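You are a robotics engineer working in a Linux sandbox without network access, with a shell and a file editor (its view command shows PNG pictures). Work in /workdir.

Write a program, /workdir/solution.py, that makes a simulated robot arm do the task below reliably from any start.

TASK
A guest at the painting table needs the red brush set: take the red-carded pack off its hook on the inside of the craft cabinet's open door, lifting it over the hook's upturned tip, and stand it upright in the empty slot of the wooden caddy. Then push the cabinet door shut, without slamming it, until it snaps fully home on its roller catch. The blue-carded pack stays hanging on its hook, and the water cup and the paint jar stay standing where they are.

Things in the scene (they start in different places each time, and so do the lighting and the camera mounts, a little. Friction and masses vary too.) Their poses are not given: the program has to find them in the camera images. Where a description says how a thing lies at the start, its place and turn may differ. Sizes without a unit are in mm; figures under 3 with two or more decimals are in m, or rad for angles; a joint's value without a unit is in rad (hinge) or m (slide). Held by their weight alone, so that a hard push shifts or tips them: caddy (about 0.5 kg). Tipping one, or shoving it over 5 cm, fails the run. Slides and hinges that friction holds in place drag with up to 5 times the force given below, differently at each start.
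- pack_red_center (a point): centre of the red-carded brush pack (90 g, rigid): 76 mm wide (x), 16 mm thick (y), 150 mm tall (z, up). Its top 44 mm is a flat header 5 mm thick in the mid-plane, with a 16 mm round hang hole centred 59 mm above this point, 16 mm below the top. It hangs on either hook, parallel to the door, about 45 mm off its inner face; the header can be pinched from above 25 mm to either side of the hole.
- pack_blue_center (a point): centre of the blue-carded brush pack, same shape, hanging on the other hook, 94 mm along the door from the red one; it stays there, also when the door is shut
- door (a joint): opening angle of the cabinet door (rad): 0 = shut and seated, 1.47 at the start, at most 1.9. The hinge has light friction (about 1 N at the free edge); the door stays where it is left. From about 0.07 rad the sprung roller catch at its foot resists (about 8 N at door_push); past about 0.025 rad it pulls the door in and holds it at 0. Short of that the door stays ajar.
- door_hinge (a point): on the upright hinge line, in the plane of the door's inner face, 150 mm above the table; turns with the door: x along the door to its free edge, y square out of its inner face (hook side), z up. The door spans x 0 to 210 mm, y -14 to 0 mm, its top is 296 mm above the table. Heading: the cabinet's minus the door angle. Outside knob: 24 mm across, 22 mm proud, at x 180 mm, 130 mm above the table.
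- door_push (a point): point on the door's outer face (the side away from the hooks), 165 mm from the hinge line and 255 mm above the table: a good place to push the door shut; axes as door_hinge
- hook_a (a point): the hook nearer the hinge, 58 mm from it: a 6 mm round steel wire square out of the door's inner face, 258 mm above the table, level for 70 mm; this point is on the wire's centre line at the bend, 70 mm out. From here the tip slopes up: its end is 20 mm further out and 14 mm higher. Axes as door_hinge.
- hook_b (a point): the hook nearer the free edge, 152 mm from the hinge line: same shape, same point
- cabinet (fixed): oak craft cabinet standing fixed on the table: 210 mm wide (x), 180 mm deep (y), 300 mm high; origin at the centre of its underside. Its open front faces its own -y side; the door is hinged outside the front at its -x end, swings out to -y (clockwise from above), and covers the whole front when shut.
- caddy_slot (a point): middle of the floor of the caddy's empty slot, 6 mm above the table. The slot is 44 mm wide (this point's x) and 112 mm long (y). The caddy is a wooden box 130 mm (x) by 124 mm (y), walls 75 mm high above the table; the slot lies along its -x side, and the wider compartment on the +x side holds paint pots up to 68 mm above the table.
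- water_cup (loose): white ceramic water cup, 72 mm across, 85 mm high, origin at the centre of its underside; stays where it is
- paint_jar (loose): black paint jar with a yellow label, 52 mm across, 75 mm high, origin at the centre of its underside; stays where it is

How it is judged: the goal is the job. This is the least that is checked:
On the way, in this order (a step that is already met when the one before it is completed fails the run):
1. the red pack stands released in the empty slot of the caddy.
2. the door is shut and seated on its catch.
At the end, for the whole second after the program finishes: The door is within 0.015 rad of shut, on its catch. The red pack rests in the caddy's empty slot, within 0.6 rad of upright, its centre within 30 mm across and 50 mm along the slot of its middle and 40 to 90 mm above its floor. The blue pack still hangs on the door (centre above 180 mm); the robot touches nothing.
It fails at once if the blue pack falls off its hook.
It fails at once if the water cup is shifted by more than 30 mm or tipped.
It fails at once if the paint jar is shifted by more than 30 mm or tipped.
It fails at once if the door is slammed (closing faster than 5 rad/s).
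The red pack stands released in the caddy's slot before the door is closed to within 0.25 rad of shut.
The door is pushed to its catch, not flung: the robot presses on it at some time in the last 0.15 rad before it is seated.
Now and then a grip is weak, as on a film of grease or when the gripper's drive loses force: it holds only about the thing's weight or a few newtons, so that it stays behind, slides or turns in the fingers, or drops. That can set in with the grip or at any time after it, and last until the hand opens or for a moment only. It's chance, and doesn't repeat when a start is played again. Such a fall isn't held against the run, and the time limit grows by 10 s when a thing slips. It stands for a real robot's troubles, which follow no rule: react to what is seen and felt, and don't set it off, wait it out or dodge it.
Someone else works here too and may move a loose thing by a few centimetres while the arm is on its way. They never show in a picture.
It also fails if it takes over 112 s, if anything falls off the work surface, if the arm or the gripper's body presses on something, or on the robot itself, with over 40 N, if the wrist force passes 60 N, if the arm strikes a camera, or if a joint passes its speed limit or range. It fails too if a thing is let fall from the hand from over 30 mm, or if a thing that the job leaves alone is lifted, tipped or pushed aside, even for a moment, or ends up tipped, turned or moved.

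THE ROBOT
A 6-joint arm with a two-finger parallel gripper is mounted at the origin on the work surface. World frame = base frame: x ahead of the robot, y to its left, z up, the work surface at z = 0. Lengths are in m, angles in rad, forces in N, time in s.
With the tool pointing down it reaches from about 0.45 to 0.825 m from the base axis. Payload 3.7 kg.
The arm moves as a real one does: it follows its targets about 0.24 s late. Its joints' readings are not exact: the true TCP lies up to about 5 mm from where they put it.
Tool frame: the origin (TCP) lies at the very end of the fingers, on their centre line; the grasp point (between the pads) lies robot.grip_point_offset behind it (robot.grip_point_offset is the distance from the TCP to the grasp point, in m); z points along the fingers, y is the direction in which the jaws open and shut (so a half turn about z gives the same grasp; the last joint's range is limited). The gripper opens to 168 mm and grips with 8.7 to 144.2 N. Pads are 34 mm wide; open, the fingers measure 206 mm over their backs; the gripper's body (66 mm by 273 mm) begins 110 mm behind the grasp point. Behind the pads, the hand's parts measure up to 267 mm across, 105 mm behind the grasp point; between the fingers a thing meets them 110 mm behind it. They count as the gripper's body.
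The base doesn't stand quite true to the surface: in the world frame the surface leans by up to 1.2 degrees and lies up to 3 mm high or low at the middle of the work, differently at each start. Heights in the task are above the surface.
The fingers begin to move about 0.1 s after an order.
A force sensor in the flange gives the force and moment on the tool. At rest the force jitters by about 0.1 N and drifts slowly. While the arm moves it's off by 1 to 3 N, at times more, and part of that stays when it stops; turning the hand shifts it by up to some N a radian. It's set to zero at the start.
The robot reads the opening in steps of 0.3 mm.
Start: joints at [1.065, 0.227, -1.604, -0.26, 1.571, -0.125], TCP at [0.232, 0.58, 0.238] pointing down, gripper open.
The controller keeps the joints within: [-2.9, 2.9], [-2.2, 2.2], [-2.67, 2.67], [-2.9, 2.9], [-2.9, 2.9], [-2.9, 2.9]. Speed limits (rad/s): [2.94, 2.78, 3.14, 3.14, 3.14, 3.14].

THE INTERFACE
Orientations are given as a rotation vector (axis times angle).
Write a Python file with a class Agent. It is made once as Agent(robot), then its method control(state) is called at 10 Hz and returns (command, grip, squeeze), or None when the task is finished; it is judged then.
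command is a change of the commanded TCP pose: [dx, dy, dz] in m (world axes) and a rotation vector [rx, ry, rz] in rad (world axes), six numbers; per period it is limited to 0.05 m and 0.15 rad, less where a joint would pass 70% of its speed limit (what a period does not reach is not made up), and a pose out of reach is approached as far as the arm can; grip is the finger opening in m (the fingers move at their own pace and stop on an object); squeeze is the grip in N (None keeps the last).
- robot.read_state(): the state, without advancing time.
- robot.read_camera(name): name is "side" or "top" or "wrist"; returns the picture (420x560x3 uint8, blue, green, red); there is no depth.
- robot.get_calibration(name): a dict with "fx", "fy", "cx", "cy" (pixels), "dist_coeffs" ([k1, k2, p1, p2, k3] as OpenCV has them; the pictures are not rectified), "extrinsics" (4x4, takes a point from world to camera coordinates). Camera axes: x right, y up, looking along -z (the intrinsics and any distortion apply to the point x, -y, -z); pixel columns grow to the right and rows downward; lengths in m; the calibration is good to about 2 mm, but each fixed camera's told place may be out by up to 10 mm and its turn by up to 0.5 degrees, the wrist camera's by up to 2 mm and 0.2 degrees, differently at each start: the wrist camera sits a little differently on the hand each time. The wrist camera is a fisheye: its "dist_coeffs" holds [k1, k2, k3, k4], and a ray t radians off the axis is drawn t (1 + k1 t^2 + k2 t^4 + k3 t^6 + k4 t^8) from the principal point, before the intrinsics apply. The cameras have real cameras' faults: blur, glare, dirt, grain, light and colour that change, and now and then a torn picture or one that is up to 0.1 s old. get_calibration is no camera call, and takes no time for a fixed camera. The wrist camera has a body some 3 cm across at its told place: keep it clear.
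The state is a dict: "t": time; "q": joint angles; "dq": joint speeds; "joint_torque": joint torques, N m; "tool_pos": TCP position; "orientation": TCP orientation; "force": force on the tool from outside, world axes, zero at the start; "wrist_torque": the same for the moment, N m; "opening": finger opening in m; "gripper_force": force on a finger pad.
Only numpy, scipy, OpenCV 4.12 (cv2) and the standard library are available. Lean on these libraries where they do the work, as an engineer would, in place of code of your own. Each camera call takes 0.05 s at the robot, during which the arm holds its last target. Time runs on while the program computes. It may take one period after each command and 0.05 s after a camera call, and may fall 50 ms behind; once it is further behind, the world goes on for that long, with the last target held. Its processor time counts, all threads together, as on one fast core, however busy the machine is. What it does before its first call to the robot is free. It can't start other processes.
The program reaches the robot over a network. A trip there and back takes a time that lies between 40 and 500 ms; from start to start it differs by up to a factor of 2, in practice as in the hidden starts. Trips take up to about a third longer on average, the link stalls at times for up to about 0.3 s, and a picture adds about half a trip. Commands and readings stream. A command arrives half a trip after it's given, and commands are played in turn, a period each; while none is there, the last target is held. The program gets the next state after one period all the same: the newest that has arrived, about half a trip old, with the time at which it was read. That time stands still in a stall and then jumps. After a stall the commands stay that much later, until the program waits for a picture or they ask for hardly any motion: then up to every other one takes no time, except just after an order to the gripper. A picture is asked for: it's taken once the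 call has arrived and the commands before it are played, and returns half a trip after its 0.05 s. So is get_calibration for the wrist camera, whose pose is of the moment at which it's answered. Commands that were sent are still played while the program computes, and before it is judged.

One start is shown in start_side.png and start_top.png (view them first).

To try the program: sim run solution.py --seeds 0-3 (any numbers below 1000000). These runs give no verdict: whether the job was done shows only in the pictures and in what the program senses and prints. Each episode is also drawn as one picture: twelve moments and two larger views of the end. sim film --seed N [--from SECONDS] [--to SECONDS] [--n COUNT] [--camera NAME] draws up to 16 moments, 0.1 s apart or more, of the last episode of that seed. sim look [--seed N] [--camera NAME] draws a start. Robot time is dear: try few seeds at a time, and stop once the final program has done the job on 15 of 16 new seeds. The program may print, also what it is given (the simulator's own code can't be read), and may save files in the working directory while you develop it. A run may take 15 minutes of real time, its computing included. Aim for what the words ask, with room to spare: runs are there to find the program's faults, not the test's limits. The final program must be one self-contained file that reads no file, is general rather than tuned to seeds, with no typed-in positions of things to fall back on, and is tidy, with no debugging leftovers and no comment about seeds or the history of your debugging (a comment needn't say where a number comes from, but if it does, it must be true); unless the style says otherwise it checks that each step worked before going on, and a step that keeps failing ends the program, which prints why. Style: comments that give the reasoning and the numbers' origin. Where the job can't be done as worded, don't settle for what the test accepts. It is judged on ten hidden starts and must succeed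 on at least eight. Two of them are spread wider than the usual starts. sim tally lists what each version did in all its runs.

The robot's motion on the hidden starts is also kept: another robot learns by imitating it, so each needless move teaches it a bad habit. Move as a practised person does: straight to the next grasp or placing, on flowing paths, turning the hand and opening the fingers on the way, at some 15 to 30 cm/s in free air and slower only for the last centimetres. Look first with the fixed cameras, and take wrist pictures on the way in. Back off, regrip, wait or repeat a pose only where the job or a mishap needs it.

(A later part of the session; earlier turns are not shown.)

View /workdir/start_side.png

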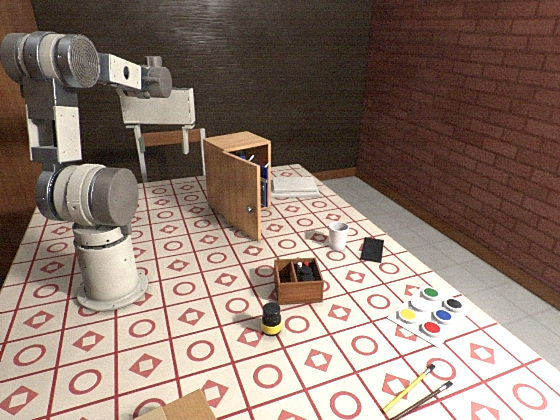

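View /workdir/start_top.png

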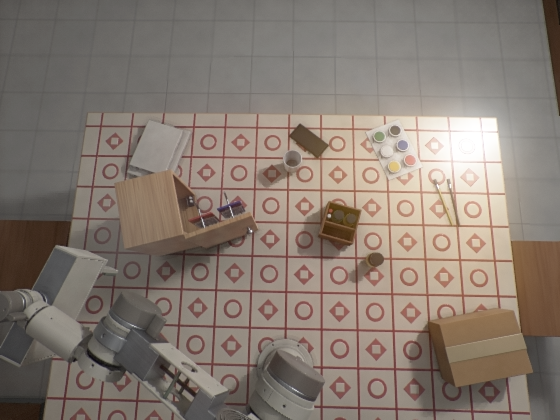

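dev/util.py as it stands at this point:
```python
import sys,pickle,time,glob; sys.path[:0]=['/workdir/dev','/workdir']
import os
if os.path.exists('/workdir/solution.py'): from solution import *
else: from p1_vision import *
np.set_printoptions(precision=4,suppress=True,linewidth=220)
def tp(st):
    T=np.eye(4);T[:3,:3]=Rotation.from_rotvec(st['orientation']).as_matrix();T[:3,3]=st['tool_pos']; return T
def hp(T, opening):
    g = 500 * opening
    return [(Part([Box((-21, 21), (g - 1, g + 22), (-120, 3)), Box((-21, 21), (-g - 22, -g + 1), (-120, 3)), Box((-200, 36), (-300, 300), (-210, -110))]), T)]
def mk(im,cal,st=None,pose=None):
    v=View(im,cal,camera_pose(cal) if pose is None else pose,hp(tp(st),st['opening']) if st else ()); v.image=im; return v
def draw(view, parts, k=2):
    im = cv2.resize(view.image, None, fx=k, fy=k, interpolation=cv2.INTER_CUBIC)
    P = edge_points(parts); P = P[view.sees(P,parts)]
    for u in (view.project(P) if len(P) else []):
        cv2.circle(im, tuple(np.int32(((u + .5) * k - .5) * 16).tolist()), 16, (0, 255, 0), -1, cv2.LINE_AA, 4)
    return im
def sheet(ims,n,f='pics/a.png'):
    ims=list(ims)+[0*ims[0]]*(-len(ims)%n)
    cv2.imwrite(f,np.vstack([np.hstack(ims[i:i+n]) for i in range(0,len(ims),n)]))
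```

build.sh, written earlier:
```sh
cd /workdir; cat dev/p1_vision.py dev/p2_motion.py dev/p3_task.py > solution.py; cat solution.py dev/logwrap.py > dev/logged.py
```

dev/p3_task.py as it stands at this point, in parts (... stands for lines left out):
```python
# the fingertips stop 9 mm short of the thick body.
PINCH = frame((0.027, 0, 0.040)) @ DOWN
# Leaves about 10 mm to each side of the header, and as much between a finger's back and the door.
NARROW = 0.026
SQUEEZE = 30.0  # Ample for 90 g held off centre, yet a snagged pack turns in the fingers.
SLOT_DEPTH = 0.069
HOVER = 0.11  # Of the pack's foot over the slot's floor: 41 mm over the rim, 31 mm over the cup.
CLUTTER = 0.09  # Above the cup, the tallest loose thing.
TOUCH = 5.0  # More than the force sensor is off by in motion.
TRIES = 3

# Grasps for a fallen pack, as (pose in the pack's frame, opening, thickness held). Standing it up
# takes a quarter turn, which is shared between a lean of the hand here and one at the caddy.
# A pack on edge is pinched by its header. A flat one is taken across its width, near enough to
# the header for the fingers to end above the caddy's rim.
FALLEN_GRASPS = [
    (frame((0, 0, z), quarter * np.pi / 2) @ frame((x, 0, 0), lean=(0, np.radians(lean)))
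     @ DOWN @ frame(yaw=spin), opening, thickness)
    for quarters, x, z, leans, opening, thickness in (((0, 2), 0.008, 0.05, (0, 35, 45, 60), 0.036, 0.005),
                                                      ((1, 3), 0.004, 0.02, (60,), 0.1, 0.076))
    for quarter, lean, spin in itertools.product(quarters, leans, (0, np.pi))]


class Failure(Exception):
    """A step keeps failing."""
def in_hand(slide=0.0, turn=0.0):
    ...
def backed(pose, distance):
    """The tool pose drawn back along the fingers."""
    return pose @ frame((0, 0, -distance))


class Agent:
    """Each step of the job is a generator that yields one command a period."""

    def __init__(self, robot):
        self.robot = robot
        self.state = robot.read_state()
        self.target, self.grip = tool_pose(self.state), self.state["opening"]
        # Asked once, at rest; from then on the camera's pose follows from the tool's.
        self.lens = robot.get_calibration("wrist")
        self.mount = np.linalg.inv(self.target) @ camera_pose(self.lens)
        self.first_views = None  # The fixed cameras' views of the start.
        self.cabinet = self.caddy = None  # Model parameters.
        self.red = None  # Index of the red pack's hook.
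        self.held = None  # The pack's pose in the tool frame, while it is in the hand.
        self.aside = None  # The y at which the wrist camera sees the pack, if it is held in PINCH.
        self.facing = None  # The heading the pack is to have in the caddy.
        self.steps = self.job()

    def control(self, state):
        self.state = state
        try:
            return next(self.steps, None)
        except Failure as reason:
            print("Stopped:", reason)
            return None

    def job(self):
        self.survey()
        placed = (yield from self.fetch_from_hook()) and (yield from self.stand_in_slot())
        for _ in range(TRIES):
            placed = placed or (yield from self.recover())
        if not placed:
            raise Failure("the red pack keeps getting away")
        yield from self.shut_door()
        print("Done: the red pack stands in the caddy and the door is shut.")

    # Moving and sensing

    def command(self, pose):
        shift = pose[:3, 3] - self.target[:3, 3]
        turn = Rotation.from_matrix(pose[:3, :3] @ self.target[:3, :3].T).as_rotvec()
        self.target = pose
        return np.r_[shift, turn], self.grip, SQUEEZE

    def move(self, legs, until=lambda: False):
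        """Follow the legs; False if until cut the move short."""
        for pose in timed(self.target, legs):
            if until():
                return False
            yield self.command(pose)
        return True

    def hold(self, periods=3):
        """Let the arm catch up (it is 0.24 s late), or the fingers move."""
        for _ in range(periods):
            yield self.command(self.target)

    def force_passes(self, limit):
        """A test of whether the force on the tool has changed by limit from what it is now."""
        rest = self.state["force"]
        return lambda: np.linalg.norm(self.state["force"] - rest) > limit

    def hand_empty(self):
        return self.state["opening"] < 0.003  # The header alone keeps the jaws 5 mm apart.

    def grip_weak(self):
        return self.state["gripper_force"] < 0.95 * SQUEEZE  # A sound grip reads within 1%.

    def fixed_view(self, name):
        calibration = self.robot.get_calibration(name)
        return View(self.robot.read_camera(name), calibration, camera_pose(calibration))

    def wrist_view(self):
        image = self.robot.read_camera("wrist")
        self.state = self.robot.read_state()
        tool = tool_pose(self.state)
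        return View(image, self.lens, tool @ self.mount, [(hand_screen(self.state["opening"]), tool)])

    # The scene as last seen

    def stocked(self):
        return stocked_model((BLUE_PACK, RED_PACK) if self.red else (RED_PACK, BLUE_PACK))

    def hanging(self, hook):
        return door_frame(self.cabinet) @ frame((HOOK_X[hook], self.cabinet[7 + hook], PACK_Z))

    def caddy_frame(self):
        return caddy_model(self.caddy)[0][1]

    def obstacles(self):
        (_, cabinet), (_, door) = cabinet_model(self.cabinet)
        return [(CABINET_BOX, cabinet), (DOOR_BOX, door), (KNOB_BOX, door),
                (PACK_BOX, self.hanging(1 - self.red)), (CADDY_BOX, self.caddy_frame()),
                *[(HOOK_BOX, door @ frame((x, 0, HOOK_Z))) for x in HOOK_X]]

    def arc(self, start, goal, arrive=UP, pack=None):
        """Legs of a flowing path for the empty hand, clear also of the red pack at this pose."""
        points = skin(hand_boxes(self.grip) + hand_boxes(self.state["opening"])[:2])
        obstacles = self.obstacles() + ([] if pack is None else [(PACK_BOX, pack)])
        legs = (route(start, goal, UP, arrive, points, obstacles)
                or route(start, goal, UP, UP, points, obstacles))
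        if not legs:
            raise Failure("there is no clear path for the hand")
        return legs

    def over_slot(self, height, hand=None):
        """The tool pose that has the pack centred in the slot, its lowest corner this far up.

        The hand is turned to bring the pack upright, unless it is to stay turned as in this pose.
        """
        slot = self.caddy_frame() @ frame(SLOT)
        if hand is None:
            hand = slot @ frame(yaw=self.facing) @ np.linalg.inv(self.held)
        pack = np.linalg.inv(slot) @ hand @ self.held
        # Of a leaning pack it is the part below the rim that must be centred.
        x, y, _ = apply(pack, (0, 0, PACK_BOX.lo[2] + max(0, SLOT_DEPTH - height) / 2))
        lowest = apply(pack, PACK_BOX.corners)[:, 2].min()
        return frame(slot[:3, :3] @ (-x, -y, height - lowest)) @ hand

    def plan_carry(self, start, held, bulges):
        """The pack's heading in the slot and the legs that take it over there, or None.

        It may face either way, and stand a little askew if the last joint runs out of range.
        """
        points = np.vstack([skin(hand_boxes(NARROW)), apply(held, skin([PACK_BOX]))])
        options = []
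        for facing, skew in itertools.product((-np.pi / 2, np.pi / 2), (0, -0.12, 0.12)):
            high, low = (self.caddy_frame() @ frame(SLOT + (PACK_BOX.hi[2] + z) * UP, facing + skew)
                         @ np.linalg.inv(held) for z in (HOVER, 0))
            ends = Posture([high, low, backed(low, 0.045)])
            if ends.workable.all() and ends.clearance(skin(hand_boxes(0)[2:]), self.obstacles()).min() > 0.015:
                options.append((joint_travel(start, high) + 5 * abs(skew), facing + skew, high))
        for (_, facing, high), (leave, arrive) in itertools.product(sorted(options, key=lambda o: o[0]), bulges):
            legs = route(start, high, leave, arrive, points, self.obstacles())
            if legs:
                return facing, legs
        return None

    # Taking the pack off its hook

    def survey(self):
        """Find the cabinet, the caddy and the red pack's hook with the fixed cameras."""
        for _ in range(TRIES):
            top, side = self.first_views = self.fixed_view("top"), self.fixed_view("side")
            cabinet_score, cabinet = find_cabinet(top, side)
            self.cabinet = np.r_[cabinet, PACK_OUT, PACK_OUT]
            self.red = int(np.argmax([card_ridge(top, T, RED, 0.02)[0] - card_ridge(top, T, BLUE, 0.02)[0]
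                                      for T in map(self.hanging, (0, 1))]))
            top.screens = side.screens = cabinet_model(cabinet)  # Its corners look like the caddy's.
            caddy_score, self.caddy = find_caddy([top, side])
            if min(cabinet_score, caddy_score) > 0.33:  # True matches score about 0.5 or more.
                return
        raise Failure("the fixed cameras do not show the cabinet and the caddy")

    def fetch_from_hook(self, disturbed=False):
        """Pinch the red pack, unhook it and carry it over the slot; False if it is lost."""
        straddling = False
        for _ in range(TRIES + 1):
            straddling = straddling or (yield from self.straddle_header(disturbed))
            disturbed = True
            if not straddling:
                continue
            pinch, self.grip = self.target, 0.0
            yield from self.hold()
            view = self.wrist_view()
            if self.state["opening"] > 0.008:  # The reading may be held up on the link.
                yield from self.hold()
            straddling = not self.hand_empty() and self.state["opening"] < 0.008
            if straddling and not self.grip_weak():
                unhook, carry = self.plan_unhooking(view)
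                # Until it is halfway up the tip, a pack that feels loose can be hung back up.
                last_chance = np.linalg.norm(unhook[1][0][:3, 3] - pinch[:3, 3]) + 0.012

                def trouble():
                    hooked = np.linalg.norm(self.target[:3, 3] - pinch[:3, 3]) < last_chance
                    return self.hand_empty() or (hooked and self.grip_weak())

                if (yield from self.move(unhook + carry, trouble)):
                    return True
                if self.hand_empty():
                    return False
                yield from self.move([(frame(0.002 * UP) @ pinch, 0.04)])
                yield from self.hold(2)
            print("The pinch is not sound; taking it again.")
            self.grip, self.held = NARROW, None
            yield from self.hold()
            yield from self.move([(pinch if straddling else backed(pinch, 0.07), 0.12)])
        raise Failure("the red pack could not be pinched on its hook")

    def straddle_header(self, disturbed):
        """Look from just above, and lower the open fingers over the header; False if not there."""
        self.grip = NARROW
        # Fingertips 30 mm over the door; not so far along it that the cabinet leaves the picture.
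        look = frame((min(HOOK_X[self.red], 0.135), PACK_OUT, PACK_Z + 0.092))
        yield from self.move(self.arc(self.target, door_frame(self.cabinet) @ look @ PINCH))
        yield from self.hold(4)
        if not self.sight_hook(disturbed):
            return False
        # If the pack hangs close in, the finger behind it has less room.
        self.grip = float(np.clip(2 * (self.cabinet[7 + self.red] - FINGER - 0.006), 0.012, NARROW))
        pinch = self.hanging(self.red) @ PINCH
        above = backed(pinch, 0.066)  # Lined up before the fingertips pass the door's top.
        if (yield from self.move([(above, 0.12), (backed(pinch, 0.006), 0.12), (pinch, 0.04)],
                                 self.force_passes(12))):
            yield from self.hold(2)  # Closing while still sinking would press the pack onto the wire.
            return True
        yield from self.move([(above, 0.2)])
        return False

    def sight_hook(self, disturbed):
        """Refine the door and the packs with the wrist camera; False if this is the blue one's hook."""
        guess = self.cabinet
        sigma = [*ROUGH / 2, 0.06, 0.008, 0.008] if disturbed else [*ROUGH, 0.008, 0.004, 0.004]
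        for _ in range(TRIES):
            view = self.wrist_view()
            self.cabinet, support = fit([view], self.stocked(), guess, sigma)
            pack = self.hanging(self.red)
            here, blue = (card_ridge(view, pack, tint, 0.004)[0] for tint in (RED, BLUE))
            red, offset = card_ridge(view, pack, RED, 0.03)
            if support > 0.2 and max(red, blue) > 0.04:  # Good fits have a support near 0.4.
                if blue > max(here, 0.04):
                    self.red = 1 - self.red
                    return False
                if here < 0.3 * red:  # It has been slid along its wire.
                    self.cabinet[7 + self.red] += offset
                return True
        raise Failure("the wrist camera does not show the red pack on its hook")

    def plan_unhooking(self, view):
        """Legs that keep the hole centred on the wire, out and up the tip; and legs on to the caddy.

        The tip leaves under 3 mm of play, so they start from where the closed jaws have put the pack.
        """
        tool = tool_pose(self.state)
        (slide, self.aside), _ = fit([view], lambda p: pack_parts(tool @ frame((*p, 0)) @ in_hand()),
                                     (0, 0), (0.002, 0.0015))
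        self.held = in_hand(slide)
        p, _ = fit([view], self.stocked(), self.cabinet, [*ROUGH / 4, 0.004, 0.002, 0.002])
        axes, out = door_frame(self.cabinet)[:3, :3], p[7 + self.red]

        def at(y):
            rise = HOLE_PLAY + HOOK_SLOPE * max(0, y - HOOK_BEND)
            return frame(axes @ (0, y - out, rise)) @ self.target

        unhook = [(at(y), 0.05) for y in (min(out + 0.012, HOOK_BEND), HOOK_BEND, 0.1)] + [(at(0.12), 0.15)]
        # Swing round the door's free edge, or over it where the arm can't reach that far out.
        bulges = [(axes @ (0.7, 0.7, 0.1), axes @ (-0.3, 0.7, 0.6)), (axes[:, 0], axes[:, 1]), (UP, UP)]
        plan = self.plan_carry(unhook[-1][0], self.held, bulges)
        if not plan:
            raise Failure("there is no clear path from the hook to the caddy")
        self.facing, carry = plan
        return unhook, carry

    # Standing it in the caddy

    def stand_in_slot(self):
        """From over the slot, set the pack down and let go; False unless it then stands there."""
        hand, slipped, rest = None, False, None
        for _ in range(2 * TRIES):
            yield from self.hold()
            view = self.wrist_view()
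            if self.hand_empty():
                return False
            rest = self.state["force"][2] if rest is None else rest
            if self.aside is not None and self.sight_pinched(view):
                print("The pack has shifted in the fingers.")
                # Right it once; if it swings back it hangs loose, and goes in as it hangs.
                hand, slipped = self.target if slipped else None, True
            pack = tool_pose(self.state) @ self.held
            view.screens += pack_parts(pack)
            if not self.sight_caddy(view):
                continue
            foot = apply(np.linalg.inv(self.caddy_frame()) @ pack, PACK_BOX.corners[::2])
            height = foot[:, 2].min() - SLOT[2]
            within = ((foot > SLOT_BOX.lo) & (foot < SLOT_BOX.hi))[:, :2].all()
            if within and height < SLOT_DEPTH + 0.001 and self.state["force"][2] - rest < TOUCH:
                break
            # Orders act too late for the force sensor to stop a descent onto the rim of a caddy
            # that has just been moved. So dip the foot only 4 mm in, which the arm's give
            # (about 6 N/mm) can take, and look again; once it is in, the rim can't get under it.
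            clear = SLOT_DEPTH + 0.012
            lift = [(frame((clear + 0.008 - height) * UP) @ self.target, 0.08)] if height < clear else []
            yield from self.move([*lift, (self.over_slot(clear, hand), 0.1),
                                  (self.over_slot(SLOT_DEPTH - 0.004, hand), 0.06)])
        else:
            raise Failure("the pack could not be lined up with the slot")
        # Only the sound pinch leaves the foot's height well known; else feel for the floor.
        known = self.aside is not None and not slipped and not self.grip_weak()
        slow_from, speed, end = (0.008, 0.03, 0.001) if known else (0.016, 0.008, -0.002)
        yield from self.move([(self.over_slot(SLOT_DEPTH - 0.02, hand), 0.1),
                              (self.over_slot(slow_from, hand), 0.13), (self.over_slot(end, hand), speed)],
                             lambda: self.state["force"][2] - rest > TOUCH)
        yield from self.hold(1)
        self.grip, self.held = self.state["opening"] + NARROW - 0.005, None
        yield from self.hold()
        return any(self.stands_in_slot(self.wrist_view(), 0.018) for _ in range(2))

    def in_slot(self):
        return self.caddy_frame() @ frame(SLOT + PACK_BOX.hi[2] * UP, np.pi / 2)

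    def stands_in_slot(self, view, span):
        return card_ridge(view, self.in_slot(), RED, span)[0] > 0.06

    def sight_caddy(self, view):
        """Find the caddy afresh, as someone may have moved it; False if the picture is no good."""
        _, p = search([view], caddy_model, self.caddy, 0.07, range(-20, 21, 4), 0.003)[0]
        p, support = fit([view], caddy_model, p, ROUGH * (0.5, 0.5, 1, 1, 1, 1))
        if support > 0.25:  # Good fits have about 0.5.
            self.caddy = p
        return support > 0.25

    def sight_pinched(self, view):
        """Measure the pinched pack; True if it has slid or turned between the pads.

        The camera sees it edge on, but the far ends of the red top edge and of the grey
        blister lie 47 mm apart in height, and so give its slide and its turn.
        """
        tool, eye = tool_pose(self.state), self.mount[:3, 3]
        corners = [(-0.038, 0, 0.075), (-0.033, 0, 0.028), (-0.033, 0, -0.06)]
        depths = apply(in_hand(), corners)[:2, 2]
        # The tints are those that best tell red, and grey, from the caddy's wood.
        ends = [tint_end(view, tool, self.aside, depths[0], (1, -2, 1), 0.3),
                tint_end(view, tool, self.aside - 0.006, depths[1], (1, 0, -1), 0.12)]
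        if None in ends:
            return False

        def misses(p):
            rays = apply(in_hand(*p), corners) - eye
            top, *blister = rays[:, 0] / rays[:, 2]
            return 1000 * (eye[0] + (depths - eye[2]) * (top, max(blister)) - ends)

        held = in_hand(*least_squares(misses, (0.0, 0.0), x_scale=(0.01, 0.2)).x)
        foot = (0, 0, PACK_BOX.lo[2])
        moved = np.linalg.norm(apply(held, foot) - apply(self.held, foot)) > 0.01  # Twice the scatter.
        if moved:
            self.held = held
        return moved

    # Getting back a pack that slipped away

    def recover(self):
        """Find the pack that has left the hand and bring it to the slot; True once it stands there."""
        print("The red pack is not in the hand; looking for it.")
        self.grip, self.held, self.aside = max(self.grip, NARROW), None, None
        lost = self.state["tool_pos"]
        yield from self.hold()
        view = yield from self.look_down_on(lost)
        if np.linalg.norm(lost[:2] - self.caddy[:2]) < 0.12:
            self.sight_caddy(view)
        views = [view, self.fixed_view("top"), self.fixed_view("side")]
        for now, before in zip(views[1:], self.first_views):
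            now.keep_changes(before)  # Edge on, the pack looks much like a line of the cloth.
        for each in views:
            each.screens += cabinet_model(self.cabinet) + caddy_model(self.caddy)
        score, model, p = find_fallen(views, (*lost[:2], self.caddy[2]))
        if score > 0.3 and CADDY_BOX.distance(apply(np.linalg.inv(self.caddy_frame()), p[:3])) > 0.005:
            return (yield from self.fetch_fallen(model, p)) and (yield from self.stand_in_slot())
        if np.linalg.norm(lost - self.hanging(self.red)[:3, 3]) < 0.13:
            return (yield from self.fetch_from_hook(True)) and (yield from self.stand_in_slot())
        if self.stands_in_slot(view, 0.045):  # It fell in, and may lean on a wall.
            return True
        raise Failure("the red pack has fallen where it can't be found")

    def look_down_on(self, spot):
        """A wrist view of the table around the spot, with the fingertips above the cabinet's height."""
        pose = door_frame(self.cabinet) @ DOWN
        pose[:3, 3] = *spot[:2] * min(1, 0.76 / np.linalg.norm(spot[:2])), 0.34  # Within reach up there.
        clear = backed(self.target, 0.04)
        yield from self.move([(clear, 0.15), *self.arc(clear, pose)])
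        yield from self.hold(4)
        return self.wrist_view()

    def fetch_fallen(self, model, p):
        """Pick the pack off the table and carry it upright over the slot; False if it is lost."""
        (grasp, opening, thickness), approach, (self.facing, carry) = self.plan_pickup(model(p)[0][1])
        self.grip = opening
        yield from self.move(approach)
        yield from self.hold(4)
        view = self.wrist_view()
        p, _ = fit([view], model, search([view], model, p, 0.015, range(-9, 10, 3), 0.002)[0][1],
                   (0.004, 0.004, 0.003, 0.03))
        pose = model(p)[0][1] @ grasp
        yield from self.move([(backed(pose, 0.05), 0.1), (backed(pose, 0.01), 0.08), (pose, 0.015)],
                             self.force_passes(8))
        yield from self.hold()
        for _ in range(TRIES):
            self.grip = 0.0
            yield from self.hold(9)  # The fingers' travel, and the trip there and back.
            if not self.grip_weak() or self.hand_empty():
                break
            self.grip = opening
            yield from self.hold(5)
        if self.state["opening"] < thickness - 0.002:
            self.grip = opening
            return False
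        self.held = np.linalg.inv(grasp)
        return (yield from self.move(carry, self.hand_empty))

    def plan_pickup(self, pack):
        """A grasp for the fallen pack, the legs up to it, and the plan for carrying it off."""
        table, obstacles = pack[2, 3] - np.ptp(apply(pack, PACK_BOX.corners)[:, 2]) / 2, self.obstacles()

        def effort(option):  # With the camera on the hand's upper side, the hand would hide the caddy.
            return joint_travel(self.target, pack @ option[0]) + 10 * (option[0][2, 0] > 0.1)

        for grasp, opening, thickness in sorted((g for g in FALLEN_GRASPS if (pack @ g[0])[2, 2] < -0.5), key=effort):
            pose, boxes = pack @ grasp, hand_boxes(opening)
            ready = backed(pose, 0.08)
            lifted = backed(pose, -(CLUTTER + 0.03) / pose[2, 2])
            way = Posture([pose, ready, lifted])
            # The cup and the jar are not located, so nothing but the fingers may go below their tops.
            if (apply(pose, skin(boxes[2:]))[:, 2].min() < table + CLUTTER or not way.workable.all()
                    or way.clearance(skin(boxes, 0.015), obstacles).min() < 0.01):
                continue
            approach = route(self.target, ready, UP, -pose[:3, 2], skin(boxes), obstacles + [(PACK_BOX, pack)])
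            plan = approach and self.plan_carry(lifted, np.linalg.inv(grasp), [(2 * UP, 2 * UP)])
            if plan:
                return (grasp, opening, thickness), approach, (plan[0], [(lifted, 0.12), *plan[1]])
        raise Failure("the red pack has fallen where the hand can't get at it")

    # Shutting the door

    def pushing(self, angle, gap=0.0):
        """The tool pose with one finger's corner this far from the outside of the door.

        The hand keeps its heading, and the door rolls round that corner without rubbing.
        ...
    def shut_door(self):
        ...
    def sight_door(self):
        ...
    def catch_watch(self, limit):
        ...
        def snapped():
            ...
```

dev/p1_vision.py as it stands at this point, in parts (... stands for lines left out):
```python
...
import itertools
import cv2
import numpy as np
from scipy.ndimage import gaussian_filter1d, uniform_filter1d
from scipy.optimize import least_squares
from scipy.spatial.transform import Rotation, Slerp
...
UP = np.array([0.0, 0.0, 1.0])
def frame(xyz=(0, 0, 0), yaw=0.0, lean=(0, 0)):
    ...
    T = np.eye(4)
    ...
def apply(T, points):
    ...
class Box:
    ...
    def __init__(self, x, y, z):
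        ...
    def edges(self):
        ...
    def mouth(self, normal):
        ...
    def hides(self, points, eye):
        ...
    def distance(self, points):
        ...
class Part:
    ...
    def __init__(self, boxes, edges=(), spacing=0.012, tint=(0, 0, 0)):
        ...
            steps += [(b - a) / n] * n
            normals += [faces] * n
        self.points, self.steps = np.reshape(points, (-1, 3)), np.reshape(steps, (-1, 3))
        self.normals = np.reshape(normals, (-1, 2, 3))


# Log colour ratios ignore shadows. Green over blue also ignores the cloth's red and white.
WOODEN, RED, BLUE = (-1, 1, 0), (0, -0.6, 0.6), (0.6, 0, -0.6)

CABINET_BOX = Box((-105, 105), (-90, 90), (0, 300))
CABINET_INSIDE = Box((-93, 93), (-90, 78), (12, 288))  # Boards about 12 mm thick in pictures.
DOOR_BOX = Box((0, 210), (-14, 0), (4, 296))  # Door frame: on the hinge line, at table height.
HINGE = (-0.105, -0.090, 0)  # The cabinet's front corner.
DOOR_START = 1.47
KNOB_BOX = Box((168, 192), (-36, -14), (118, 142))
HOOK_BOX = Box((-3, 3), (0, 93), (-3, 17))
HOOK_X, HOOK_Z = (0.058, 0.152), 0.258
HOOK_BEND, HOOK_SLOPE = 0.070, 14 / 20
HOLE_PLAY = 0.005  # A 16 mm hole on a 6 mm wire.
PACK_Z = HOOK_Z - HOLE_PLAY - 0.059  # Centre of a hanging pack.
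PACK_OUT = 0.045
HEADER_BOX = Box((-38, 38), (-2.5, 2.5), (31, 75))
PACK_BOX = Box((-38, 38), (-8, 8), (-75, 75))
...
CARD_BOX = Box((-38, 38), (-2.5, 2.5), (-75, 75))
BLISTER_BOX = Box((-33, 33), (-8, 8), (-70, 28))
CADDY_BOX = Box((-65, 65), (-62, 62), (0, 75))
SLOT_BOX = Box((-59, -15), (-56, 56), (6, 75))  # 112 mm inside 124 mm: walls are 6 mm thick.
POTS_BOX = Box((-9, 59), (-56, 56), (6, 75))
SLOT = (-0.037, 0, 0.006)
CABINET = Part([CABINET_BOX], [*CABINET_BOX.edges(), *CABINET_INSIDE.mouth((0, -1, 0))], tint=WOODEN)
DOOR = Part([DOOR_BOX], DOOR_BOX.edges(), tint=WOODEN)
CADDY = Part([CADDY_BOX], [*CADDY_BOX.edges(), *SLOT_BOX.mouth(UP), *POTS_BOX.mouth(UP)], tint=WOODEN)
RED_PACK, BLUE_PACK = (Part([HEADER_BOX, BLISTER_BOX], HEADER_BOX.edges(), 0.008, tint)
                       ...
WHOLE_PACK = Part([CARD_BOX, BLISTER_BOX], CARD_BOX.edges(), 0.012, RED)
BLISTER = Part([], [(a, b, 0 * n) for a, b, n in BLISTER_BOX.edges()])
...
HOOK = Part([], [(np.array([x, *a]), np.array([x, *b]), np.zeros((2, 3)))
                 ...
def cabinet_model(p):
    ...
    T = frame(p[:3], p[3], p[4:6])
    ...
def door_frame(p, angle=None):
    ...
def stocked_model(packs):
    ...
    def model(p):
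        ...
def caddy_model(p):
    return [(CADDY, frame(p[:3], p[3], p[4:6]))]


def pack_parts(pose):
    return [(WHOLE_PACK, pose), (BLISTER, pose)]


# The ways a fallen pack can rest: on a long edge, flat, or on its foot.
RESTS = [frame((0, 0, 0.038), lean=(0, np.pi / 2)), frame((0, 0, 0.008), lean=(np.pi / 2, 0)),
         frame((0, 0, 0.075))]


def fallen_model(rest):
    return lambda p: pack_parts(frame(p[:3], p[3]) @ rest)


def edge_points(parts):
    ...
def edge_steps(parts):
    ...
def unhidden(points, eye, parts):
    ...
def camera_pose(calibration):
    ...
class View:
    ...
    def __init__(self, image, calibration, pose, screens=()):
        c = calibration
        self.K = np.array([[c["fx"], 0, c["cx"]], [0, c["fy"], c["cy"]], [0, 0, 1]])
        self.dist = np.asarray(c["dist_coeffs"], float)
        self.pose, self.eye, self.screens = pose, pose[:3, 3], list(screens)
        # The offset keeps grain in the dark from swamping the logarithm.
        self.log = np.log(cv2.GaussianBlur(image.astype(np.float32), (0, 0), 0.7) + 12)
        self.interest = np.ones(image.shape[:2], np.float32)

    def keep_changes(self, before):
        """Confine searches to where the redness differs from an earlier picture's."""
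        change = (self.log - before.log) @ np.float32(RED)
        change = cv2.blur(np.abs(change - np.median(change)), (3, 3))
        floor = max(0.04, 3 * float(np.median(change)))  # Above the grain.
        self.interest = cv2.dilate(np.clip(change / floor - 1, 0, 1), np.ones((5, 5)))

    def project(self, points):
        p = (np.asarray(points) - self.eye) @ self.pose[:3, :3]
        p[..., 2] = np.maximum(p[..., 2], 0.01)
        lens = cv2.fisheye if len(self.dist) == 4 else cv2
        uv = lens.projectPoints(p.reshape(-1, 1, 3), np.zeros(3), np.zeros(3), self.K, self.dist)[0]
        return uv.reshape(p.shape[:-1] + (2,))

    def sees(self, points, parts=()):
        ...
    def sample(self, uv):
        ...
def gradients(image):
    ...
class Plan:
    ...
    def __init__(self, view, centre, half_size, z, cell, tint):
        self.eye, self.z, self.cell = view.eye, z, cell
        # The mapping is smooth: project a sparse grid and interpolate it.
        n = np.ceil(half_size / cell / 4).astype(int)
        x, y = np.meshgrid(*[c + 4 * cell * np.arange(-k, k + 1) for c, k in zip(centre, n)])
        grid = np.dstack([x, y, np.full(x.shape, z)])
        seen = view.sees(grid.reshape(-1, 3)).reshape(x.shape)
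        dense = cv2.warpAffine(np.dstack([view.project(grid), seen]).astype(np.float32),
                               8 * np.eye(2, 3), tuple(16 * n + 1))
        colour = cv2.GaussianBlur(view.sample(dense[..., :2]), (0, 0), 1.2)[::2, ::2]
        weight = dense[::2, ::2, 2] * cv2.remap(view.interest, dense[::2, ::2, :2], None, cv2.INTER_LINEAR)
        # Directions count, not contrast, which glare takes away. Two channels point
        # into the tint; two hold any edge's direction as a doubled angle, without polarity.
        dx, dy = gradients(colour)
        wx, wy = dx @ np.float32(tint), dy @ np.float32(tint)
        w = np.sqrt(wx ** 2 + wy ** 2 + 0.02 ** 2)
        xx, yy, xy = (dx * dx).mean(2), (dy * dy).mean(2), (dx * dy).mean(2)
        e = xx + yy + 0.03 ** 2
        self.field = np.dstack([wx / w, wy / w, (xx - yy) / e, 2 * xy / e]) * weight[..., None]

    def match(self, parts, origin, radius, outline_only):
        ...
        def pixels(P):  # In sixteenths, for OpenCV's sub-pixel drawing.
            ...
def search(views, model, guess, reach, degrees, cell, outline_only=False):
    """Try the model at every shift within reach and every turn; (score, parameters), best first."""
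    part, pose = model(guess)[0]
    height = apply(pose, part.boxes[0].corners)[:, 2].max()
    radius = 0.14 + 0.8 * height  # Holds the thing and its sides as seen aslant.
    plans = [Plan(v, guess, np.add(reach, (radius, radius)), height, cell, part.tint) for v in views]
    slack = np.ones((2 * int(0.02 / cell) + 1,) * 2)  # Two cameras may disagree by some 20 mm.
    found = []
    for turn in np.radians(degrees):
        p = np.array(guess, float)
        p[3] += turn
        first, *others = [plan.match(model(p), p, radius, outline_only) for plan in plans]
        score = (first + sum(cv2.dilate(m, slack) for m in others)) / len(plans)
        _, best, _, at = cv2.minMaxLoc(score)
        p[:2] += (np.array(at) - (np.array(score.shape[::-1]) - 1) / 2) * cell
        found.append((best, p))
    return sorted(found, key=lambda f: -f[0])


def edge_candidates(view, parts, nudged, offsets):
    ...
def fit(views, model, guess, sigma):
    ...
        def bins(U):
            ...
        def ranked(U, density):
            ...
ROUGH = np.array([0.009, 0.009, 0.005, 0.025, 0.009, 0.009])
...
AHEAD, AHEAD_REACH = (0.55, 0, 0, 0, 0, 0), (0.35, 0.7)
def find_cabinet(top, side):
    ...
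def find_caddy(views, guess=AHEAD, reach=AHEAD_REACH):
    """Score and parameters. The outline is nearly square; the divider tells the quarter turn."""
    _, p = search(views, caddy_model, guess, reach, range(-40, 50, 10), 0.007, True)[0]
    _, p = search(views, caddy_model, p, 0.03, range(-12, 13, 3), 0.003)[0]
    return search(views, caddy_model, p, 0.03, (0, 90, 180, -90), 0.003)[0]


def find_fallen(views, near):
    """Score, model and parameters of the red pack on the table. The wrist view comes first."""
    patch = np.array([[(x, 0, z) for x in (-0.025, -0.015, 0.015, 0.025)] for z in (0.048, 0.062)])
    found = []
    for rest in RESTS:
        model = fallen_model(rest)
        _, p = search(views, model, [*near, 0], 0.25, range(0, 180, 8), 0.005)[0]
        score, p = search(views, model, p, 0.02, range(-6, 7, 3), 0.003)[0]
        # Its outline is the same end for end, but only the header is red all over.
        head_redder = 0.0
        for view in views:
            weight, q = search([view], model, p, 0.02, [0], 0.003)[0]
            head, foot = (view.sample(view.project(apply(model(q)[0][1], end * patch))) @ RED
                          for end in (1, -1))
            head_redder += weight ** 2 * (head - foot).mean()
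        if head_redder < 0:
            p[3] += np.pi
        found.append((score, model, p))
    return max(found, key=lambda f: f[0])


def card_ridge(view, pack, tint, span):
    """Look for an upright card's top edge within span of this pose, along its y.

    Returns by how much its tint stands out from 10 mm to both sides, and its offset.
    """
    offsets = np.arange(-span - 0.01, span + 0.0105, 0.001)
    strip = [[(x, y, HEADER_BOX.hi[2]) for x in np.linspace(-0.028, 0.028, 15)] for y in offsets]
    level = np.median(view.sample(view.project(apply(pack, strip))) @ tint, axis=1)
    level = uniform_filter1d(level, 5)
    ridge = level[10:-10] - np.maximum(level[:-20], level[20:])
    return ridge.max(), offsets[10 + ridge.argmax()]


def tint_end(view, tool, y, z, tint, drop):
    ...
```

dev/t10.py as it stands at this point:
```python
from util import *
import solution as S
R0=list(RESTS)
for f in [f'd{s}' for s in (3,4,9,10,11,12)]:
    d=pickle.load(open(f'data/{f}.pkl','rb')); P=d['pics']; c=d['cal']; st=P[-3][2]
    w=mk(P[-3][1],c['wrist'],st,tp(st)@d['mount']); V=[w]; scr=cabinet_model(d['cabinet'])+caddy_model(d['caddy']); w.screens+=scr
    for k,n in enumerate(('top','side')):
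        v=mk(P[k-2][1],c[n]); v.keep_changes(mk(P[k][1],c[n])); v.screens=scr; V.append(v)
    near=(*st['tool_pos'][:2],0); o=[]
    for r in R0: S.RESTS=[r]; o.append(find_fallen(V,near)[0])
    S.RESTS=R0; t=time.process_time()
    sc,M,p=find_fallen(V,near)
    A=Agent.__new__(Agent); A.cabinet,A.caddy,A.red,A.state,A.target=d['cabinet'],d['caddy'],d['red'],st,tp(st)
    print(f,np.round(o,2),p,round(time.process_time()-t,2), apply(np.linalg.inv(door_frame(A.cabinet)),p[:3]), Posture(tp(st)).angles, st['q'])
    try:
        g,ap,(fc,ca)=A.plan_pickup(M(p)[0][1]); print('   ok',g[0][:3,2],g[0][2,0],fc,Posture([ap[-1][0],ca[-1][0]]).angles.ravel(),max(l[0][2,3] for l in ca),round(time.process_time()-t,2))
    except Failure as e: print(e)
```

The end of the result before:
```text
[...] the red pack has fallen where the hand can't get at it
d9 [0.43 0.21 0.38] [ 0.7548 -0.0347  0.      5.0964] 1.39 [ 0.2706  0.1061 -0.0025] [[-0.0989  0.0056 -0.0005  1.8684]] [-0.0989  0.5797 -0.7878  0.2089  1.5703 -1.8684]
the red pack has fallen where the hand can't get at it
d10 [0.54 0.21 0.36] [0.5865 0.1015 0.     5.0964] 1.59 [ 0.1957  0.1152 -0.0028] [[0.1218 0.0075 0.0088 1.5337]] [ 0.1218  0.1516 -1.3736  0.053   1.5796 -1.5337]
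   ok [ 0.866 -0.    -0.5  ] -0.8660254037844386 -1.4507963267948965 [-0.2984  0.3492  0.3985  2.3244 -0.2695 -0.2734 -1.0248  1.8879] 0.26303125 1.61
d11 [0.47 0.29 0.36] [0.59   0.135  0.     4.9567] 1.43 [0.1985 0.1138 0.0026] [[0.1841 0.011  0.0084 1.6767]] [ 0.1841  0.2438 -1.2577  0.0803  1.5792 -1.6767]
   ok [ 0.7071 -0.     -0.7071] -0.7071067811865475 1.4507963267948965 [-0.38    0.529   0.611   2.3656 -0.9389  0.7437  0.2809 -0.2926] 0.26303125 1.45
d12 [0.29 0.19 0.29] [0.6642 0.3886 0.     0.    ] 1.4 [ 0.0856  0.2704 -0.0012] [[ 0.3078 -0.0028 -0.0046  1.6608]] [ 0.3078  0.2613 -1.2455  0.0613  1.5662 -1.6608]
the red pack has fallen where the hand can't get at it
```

```bash
cd /workdir; python3 - <<'E'
s=open('dev/p3_task.py').read()
a=s.index('    def plan_pickup'); b=s.index('    # Shutting the door')
s=s[:a]+'''    def plan_pickup(self, pack):
        """A grasp for the fallen pack, the legs up to it, and the plan for carrying it off."""
        obstacles, clutter = self.obstacles(), [(CLUTTER_BOX, self.caddy_frame())]

        def effort(option):  # With the camera on the hand's upper side, the hand would hide the caddy.
            return joint_travel(self.target, pack @ option[0]) + 10 * (option[0][2, 0] > 0.1)

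        from_above = [option for option in FALLEN_GRASPS if (pack @ option[0])[2, 2] < -0.5]
        for (grasp, opening, thickness), aslant in itertools.product(sorted(from_above, key=effort), (0, 1)):
            pose, boxes = pack @ grasp, hand_boxes(opening)
            way_up = pose[:3, 2] / pose[2, 2] if aslant else UP  # Aslant to get under the hooks.
            ready, lifted = frame(0.07 * way_up) @ pose, frame(0.12 * way_up) @ pose
            way = Posture([pose, ready, lifted])
            if (not way.workable.all() or way.clearance(skin(boxes[2:]), clutter).min() < 0.003
                    or way.clearance(skin(boxes, 0.015), obstacles).min() < 0.01):
                continue
            approach = route(self.target, ready, UP, way_up, skin(boxes), obstacles + clutter + [(PACK_BOX, pack)])
            plan = approach and self.plan_carry(lifted, np.linalg.inv(grasp), [(way_up, UP)])
            if plan:
                return (grasp, opening, thickness), approach, (plan[0], [(lifted, 0.12), *plan[1]])
        raise Failure("the red pack has fallen where the hand can't get at it")

'''+s[b:]
s=s.replace("CLUTTER = 0.09  # Above the cup, the tallest loose thing.","""# The cup and the jar are not located: all that travels stays above the taller one.
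CLUTTER_BOX = Box((-999, 999), (-999, 999), (-999, 85))""")
s=s.replace("legs = route(start, high, leave, arrive, points, self.obstacles())","legs = route(start, high, leave, arrive, points, self.obstacles() + [(CLUTTER_BOX, self.caddy_frame())])")
s=s.replace("""        pose = model(p)[0][1] @ grasp
        yield from self.move([(backed(pose, 0.05), 0.1), (backed(pose, 0.01), 0.08), (pose, 0.015)],""","""        pose = model(p)[0][1] @ grasp
        yield from self.move([(frame(0.8 * way_up) @ pose, 0.1), (frame(0.15 * way_up) @ pose, 0.08), (pose, 0.015)],""")
s=s.replace("""        self.grip = opening
        yield from self.move(approach)
""","""        self.grip = opening
        yield from self.move(approach)
        way_up = self.target[:3, 3] - (model(p)[0][1] @ grasp)[:3, 3]
""")
s=s.replace("(0, 2), 0.008, 0.05,","(0, 2), 0.012, 0.05,")
open('dev/p3_task.py','w').write(s)
s=open('dev/p1_vision.py').read()
s=s.replace("[*near, 0], 0.25,","[*near, 0], 0.2,")
s=s.replace("""        if head_redder < 0:
            p[3] += np.pi
        found.append((score, model, p))""","""        if head_redder < 0 and rest[2, 2] < 0.5:
            p[3], head_redder = p[3] + np.pi, -head_redder
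        found.append((score + head_redder, model, p))""")
open('dev/p1_vision.py','w').write(s)
E
sh dev/build.sh; export OPENBLAS_NUM_THREADS=1; python3 dev/t10.py
```

```text
d3 [0.59 0.3  0.46] [ 0.6977 -0.2185  0.      5.5152] 1.26 [ 0.3842  0.1034 -0.0052] [[-0.6159  0.0003  0.0012  1.8377]] [-0.6159  0.2335 -1.2796  0.0581  1.572  -1.8377]
the red pack has fallen where the hand can't get at it
d4 [0.58 0.22 0.27] [ 0.6424 -0.1053  0.      4.9044] 1.32 [ 0.2617  0.1547 -0.0038] [[-0.2748  0.0009 -0.0003  1.9397]] [-0.2748  0.1615 -1.3655  0.0447  1.5705 -1.9397]
   ok [ 0.7071 -0.     -0.7071] -0.7071067811865475 -1.4507963267948965 [-0.5911  0.6144  0.525   2.5239 -0.414  -0.5478 -0.5947  2.3987] 0.26365625 1.37
d9 [0.59 0.23 0.36] [ 0.7548 -0.0347  0.      5.0964] 1.35 [ 0.2706  0.1061 -0.0025] [[-0.0989  0.0056 -0.0005  1.8684]] [-0.0989  0.5797 -0.7878  0.2089  1.5703 -1.8684]
the red pack has fallen where the hand can't get at it
d10 [0.7  0.22 0.4 ] [0.5865 0.1015 0.     5.0964] 1.35 [ 0.1957  0.1152 -0.0028] [[0.1218 0.0075 0.0088 1.5337]] [ 0.1218  0.1516 -1.3736  0.053   1.5796 -1.5337]
   ok [ 0.866 -0.    -0.5  ] -0.8660254037844386 1.5707963267948966 [-0.2516  0.3302  0.4141  2.2763 -1.0917  0.9217  0.5966 -0.403 ] 0.24816175 1.53
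d11 [0.66 0.32 0.36] [0.59   0.135  0.     4.9567] 1.34 [0.1985 0.1138 0.0026] [[0.1841 0.011  0.0084 1.6767]] [ 0.1841  0.2438 -1.2577  0.0803  1.5792 -1.6767]
   ok [ 0.7071 -0.     -0.7071] -0.7071067811865475 1.4507963267948965 [-0.3105  0.4849  0.6448  2.2905 -0.941   0.7442  0.2794 -0.291 ] 0.24816175 1.4
d12 [0.29 0.2  0.3 ] [0.5982 0.2186 0.     2.1817] 1.43 [ 0.1907  0.1214 -0.002 ] [[ 0.3078 -0.0028 -0.0046  1.6608]] [ 0.3078  0.2613 -1.2455  0.0613  1.5662 -1.6608]
   ok [ 0.5736 -0.     -0.8192] -0.573576436351046 1.5707963267948966 [-0.0771  0.4183  0.4591 -0.7837 -0.6937  0.4649  0.4118 -0.6736] 0.2655740000000001 2.22
```

```bash
cd /workdir; cat > dev/t11.py <<'E'
from util import *
d=pickle.load(open(f'data/d12.pkl','rb')); P=d['pics']; c=d['cal']; st=P[-3][2]
w=mk(P[-3][1],c['wrist'],st,tp(st)@d['mount']); V=[w]; scr=cabinet_model(d['cabinet'])+caddy_model(d['caddy']); w.screens+=scr
for k,n in enumerate(('top','side')):
    v=mk(P[k-2][1],c[n]); v.keep_changes(mk(P[k][1],c[n])); v.screens=scr; V.append(v)
near=(*st['tool_pos'][:2],0); M=fallen_model(RESTS[0]); ims=[]
for vs in (V,V[:1],V[2:]):
    r=search(vs,M,[*near,0],.2,range(0,360,8),.005); print(r[:3]); 
    w.image=np.uint8(255*(P[-3][1]/255)**.5)
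    ims+=[draw(w,M(r[0][1]),2)[100:580,300:900],draw(V[2],M(r[0][1]),3)[450:930,600:1200]]
sheet(ims,2)
E
python3 dev/t11.py
```

View /workdir/pics/a.png

```text
[(0.34441325068473816, array([0.6642, 0.3826, 0.    , 0.    ])), (0.3422798216342926, array([0.6442, 0.2626, 0.    , 4.7473])), (0.34136250615119934, array([0.6442, 0.2626, 0.    , 1.5359]))]
[(0.7609249353408813, array([0.7342, 0.3826, 0.    , 0.    ])), (0.6895098090171814, array([0.6442, 0.3476, 0.    , 1.5359])), (0.6827478408813477, array([0.6442, 0.3126, 0.    , 4.7473]))]
[(0.41132086515426636, array([0.6042, 0.2276, 0.    , 4.8869])), (0.40092045068740845, array([0.6042, 0.2076, 0.    , 1.6755])), (0.39348533749580383, array([0.6042, 0.2076, 0.    , 4.7473]))]
```

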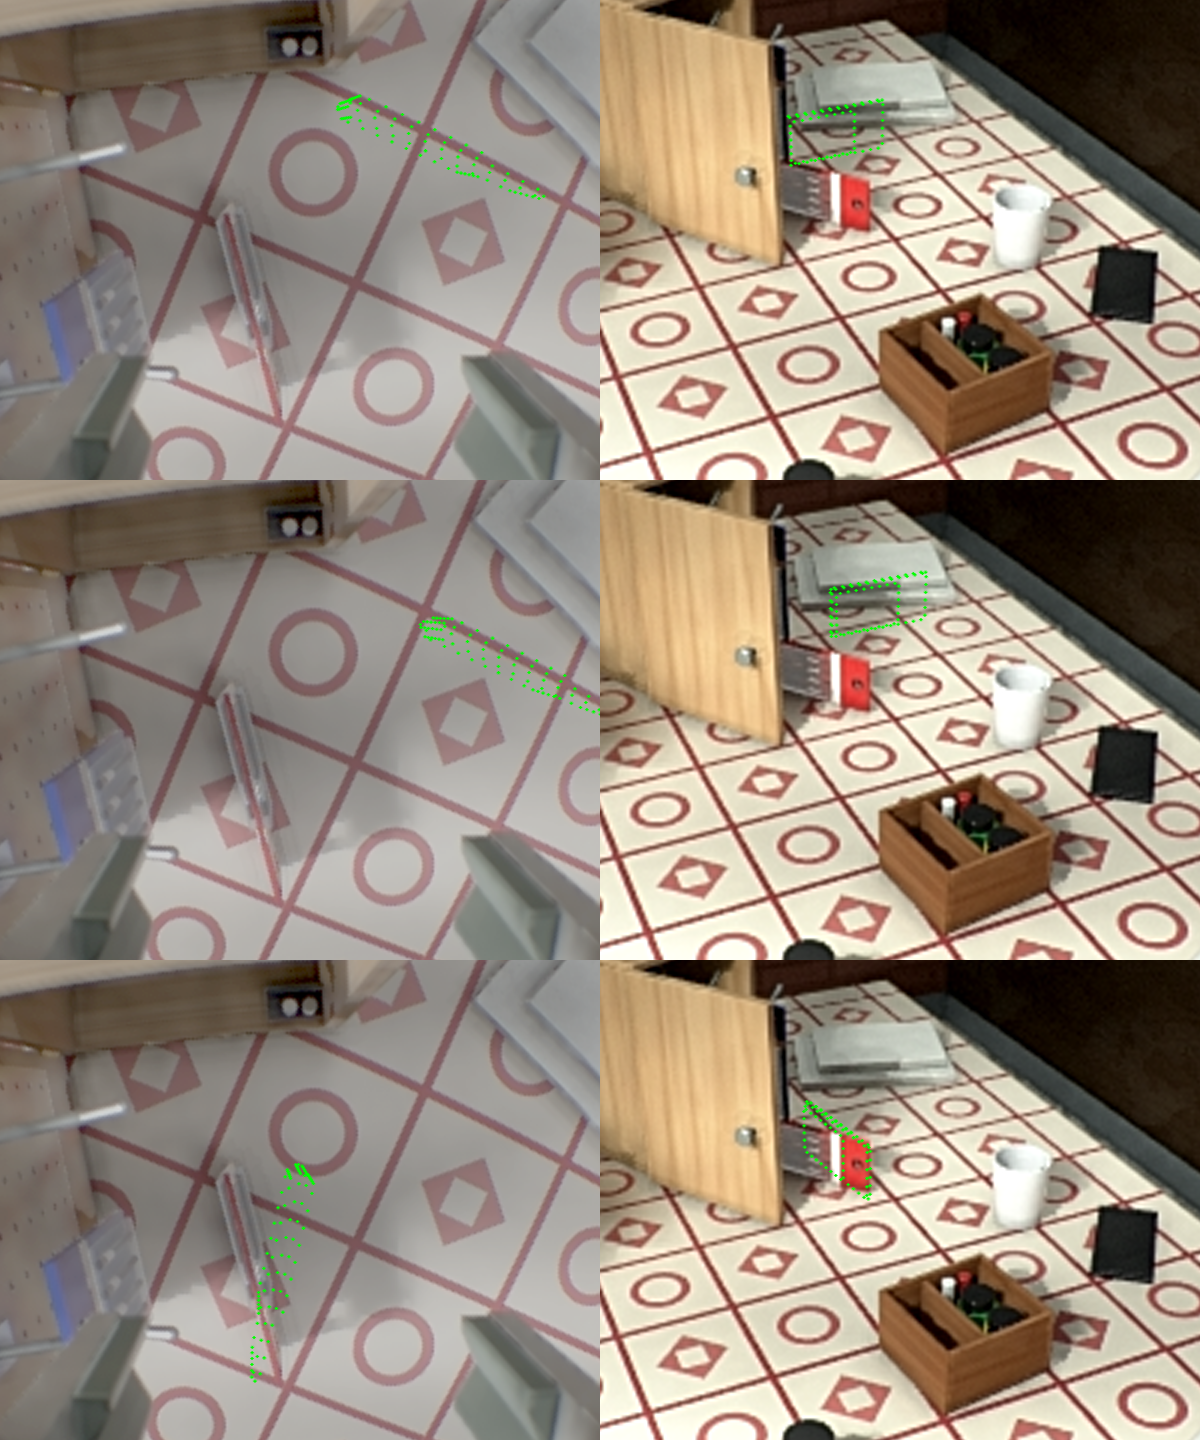

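```bash
cd /workdir; python3 - <<'E'
s=open('dev/p1_vision.py').read()
a=s.index('def find_fallen'); b=s.index('def card_ridge')
s=s[:a]+'''def find_fallen(wrist, fixed, before, near):
    """Score, model and parameters of the red pack on the table; the score is 0 if it isn't seen.

    Edge on it looks like one of the cloth's lines, so the search starts from its header:
    the patch that has turned reddest in the fixed views since the ones before.
    """
    ticks = np.arange(-0.25, 0.25, 0.005)
    found = [(0.0, None, None)]
    for rest in RESTS:
        height = apply(rest, HEADER_MIDDLE)[2]
        grid = np.add(near, [(x, y, height) for x in ticks for y in ticks])
        reddened = np.zeros(len(grid))
        for now, old in zip(fixed, before):
            change = (now.log - old.log) @ np.float32(RED_NOT_WOOD)
            change = cv2.GaussianBlur(change - np.median(change), (0, 0), 3)
            seen = cv2.remap(change, np.float32(now.project(grid)[None]), None, cv2.INTER_LINEAR)[0]
            reddened = np.maximum(reddened, seen * now.sees(grid))
        if reddened.max() > 0.15:
            model, guess = fallen_model(rest), [*grid[reddened.argmax(), :2], near[2], 0]
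            score, p = search([wrist, *fixed], model, guess, 0.025, range(0, 360, 5), 0.003)[0]
            found.append((score, model, p))
    return max(found, key=lambda f: f[0])


'''+s[b:]
a=s.index('        self.interest = np.ones'); b=s.index('\n    def project')
s=s[:a]+s[b:]
s=s.replace("        weight = dense[::2, ::2, 2] * cv2.remap(view.interest, dense[::2, ::2, :2], None, cv2.INTER_LINEAR)\n","").replace("* weight[..., None]","* dense[::2, ::2, 2:]")
s=s.replace('''# The ways a fallen pack can rest: on a long edge, flat, or on its foot.
RESTS = [frame((0, 0, 0.038), lean=(0, np.pi / 2)), frame((0, 0, 0.008), lean=(np.pi / 2, 0)),
         frame((0, 0, 0.075))]''','''# How a fallen pack can rest, its header over the origin: on a long edge, flat, or on its foot.
HEADER_MIDDLE = (0, 0, 0.053)
RESTS = [frame((-0.053, 0, 0.038), lean=(0, np.pi / 2)), frame((0, 0.053, 0.008), lean=(np.pi / 2, 0)),
         frame((0, 0, 0.075))]''')
s=s.replace("(0.6, 0, -0.6)\n","(0.6, 0, -0.6)\nRED_NOT_WOOD, GREY_NOT_WOOD = (1, -2, 1), (1, 0, -1)\n")
s=s.replace("radius = 0.14 + 0.8 * height","radius = 0.15 + 0.77 * height")
open('dev/p1_vision.py','w').write(s)
s=open('dev/p3_task.py').read()
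s=s.replace("        # The tints are those that best tell red, and grey, from the caddy's wood.\n","").replace("(1, -2, 1), 0.3","RED_NOT_WOOD, 0.3").replace("(1, 0, -1), 0.12","GREY_NOT_WOOD, 0.12")
a=s.index('        views = [view, self.fixed'); b=s.index('        if score > 0.3')
s=s[:a]+'''        fixed = [self.fixed_view("top"), self.fixed_view("side")]
        for each in (view, *fixed):
            each.screens += cabinet_model(self.cabinet) + caddy_model(self.caddy)
        score, model, p = find_fallen(view, fixed, self.first_views, (*lost[:2], self.caddy[2]))
'''+s[b:]
s=s.replace("(0, 35, 45, 60)","(0, 35, 45, 60, 70)")
s=s.replace('''aslant in itertools.product(sorted(from_above, key=effort), (0, 1)):''','''slant in itertools.product(sorted(from_above, key=effort), (0, 1, -1)):''')
s=s.replace('''            way_up = pose[:3, 2] / pose[2, 2] if aslant else UP  # Aslant to get under the hooks.
''','''            # Straight up, or aslant to pass under the hooks or to stay within reach.
            way_up = pose[:3, 2] / pose[2, 2] * (slant, slant, 1)
''')
s=s.replace('''        def effort(option):  # With the camera on the hand's upper side, the hand would hide the caddy.
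            return joint_travel(self.target, pack @ option[0]) + 10 * (option[0][2, 0] > 0.1)
''','''        def effort(option):
            """Favours little lean at the caddy, and the camera below the hand there, to see it."""
            grasp = option[0]
            return joint_travel(self.target, pack @ grasp) + 5 * grasp[2, 2] + 10 * (grasp[2, 0] > 0.1)
''')
open('dev/p3_task.py','w').write(s)
s=open('dev/t10.py').read()
s=s.replace("v.keep_changes(mk(P[k][1],c[n])); ","").replace("find_fallen(V,near)","find_fallen(w,V[1:],[mk(P[0][1],c['top']),mk(P[1][1],c['side'])],near)")
open('dev/t10.py','w').write(s)
E
sh dev/build.sh; export OPENBLAS_NUM_THREADS=1; python3 dev/t10.py
```

```text
d3 [0.53 0.34 0.29] [ 0.7377 -0.2555  0.      5.4978] 2.79 [ 0.4308  0.1317 -0.0061] [[-0.6159  0.0003  0.0012  1.8377]] [-0.6159  0.2335 -1.2796  0.0581  1.572  -1.8377]
the red pack has fallen where the hand can't get at it
d4 [0.48 0.29 0.24] [ 0.6504 -0.1513  0.      4.8869] 2.76 [ 0.3079  0.1614 -0.004 ] [[-0.2748  0.0009 -0.0003  1.9397]] [-0.2748  0.1615 -1.3655  0.0447  1.5705 -1.9397]
   ok [ 0.7071 -0.     -0.7071] -0.7071067811865475 -1.4507963267948965 [-0.5896  0.6053  0.5358  2.5059 -0.414  -0.5478 -0.5947  2.3987] 0.26365625 3.35
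d9 [0.46 0.21 0.19] [ 0.7788 -0.0837  0.      5.1487] 2.7 [ 0.3251  0.1048 -0.0024] [[-0.0989  0.0056 -0.0005  1.8684]] [-0.0989  0.5797 -0.7878  0.2089  1.5703 -1.8684]
the red pack has fallen where the hand can't get at it
d10 [0.6  0.35 0.2 ] [0.6025 0.0615 0.     5.0615] 2.71 [ 0.2385  0.1204 -0.0021] [[0.1218 0.0075 0.0088 1.5337]] [ 0.1218  0.1516 -1.3736  0.053   1.5796 -1.5337]
   ok [ 0.5736 -0.     -0.8192] -0.573576436351046 1.5707963267948966 [-0.3611  0.7497  0.6702  2.5533 -1.0022  0.4557  0.4221 -0.6962] 0.263528 3.09
d11 [0.53 0.32 0.21] [0.603  0.087  0.     4.9742] 2.66 [0.2482 0.1138 0.0031] [[0.1841 0.011  0.0084 1.6767]] [ 0.1841  0.2438 -1.2577  0.0803  1.5792 -1.6767]
   ok [ 0.5736 -0.     -0.8192] -0.573576436351046 -1.6907963267948967 [-0.457   0.7547  0.6643  2.5613 -0.5219 -0.4457 -0.4327  2.4213] 0.26365625 3.02
d12 [0.34 0.31 0.35] [0.5562 0.0216 0.     3.1416] 2.73 [ 0.3316 -0.0226 -0.0032] [[ 0.3078 -0.0028 -0.0046  1.6608]] [ 0.3078  0.2613 -1.2455  0.0613  1.5662 -1.6608]
   ok [ 0.  0. -1.] 0.0 1.5707963267948966 [-0.0996 -0.      0.      0.0996 -0.4695  0.      0.     -0.9965] 0.2655740000000001 2.76
```

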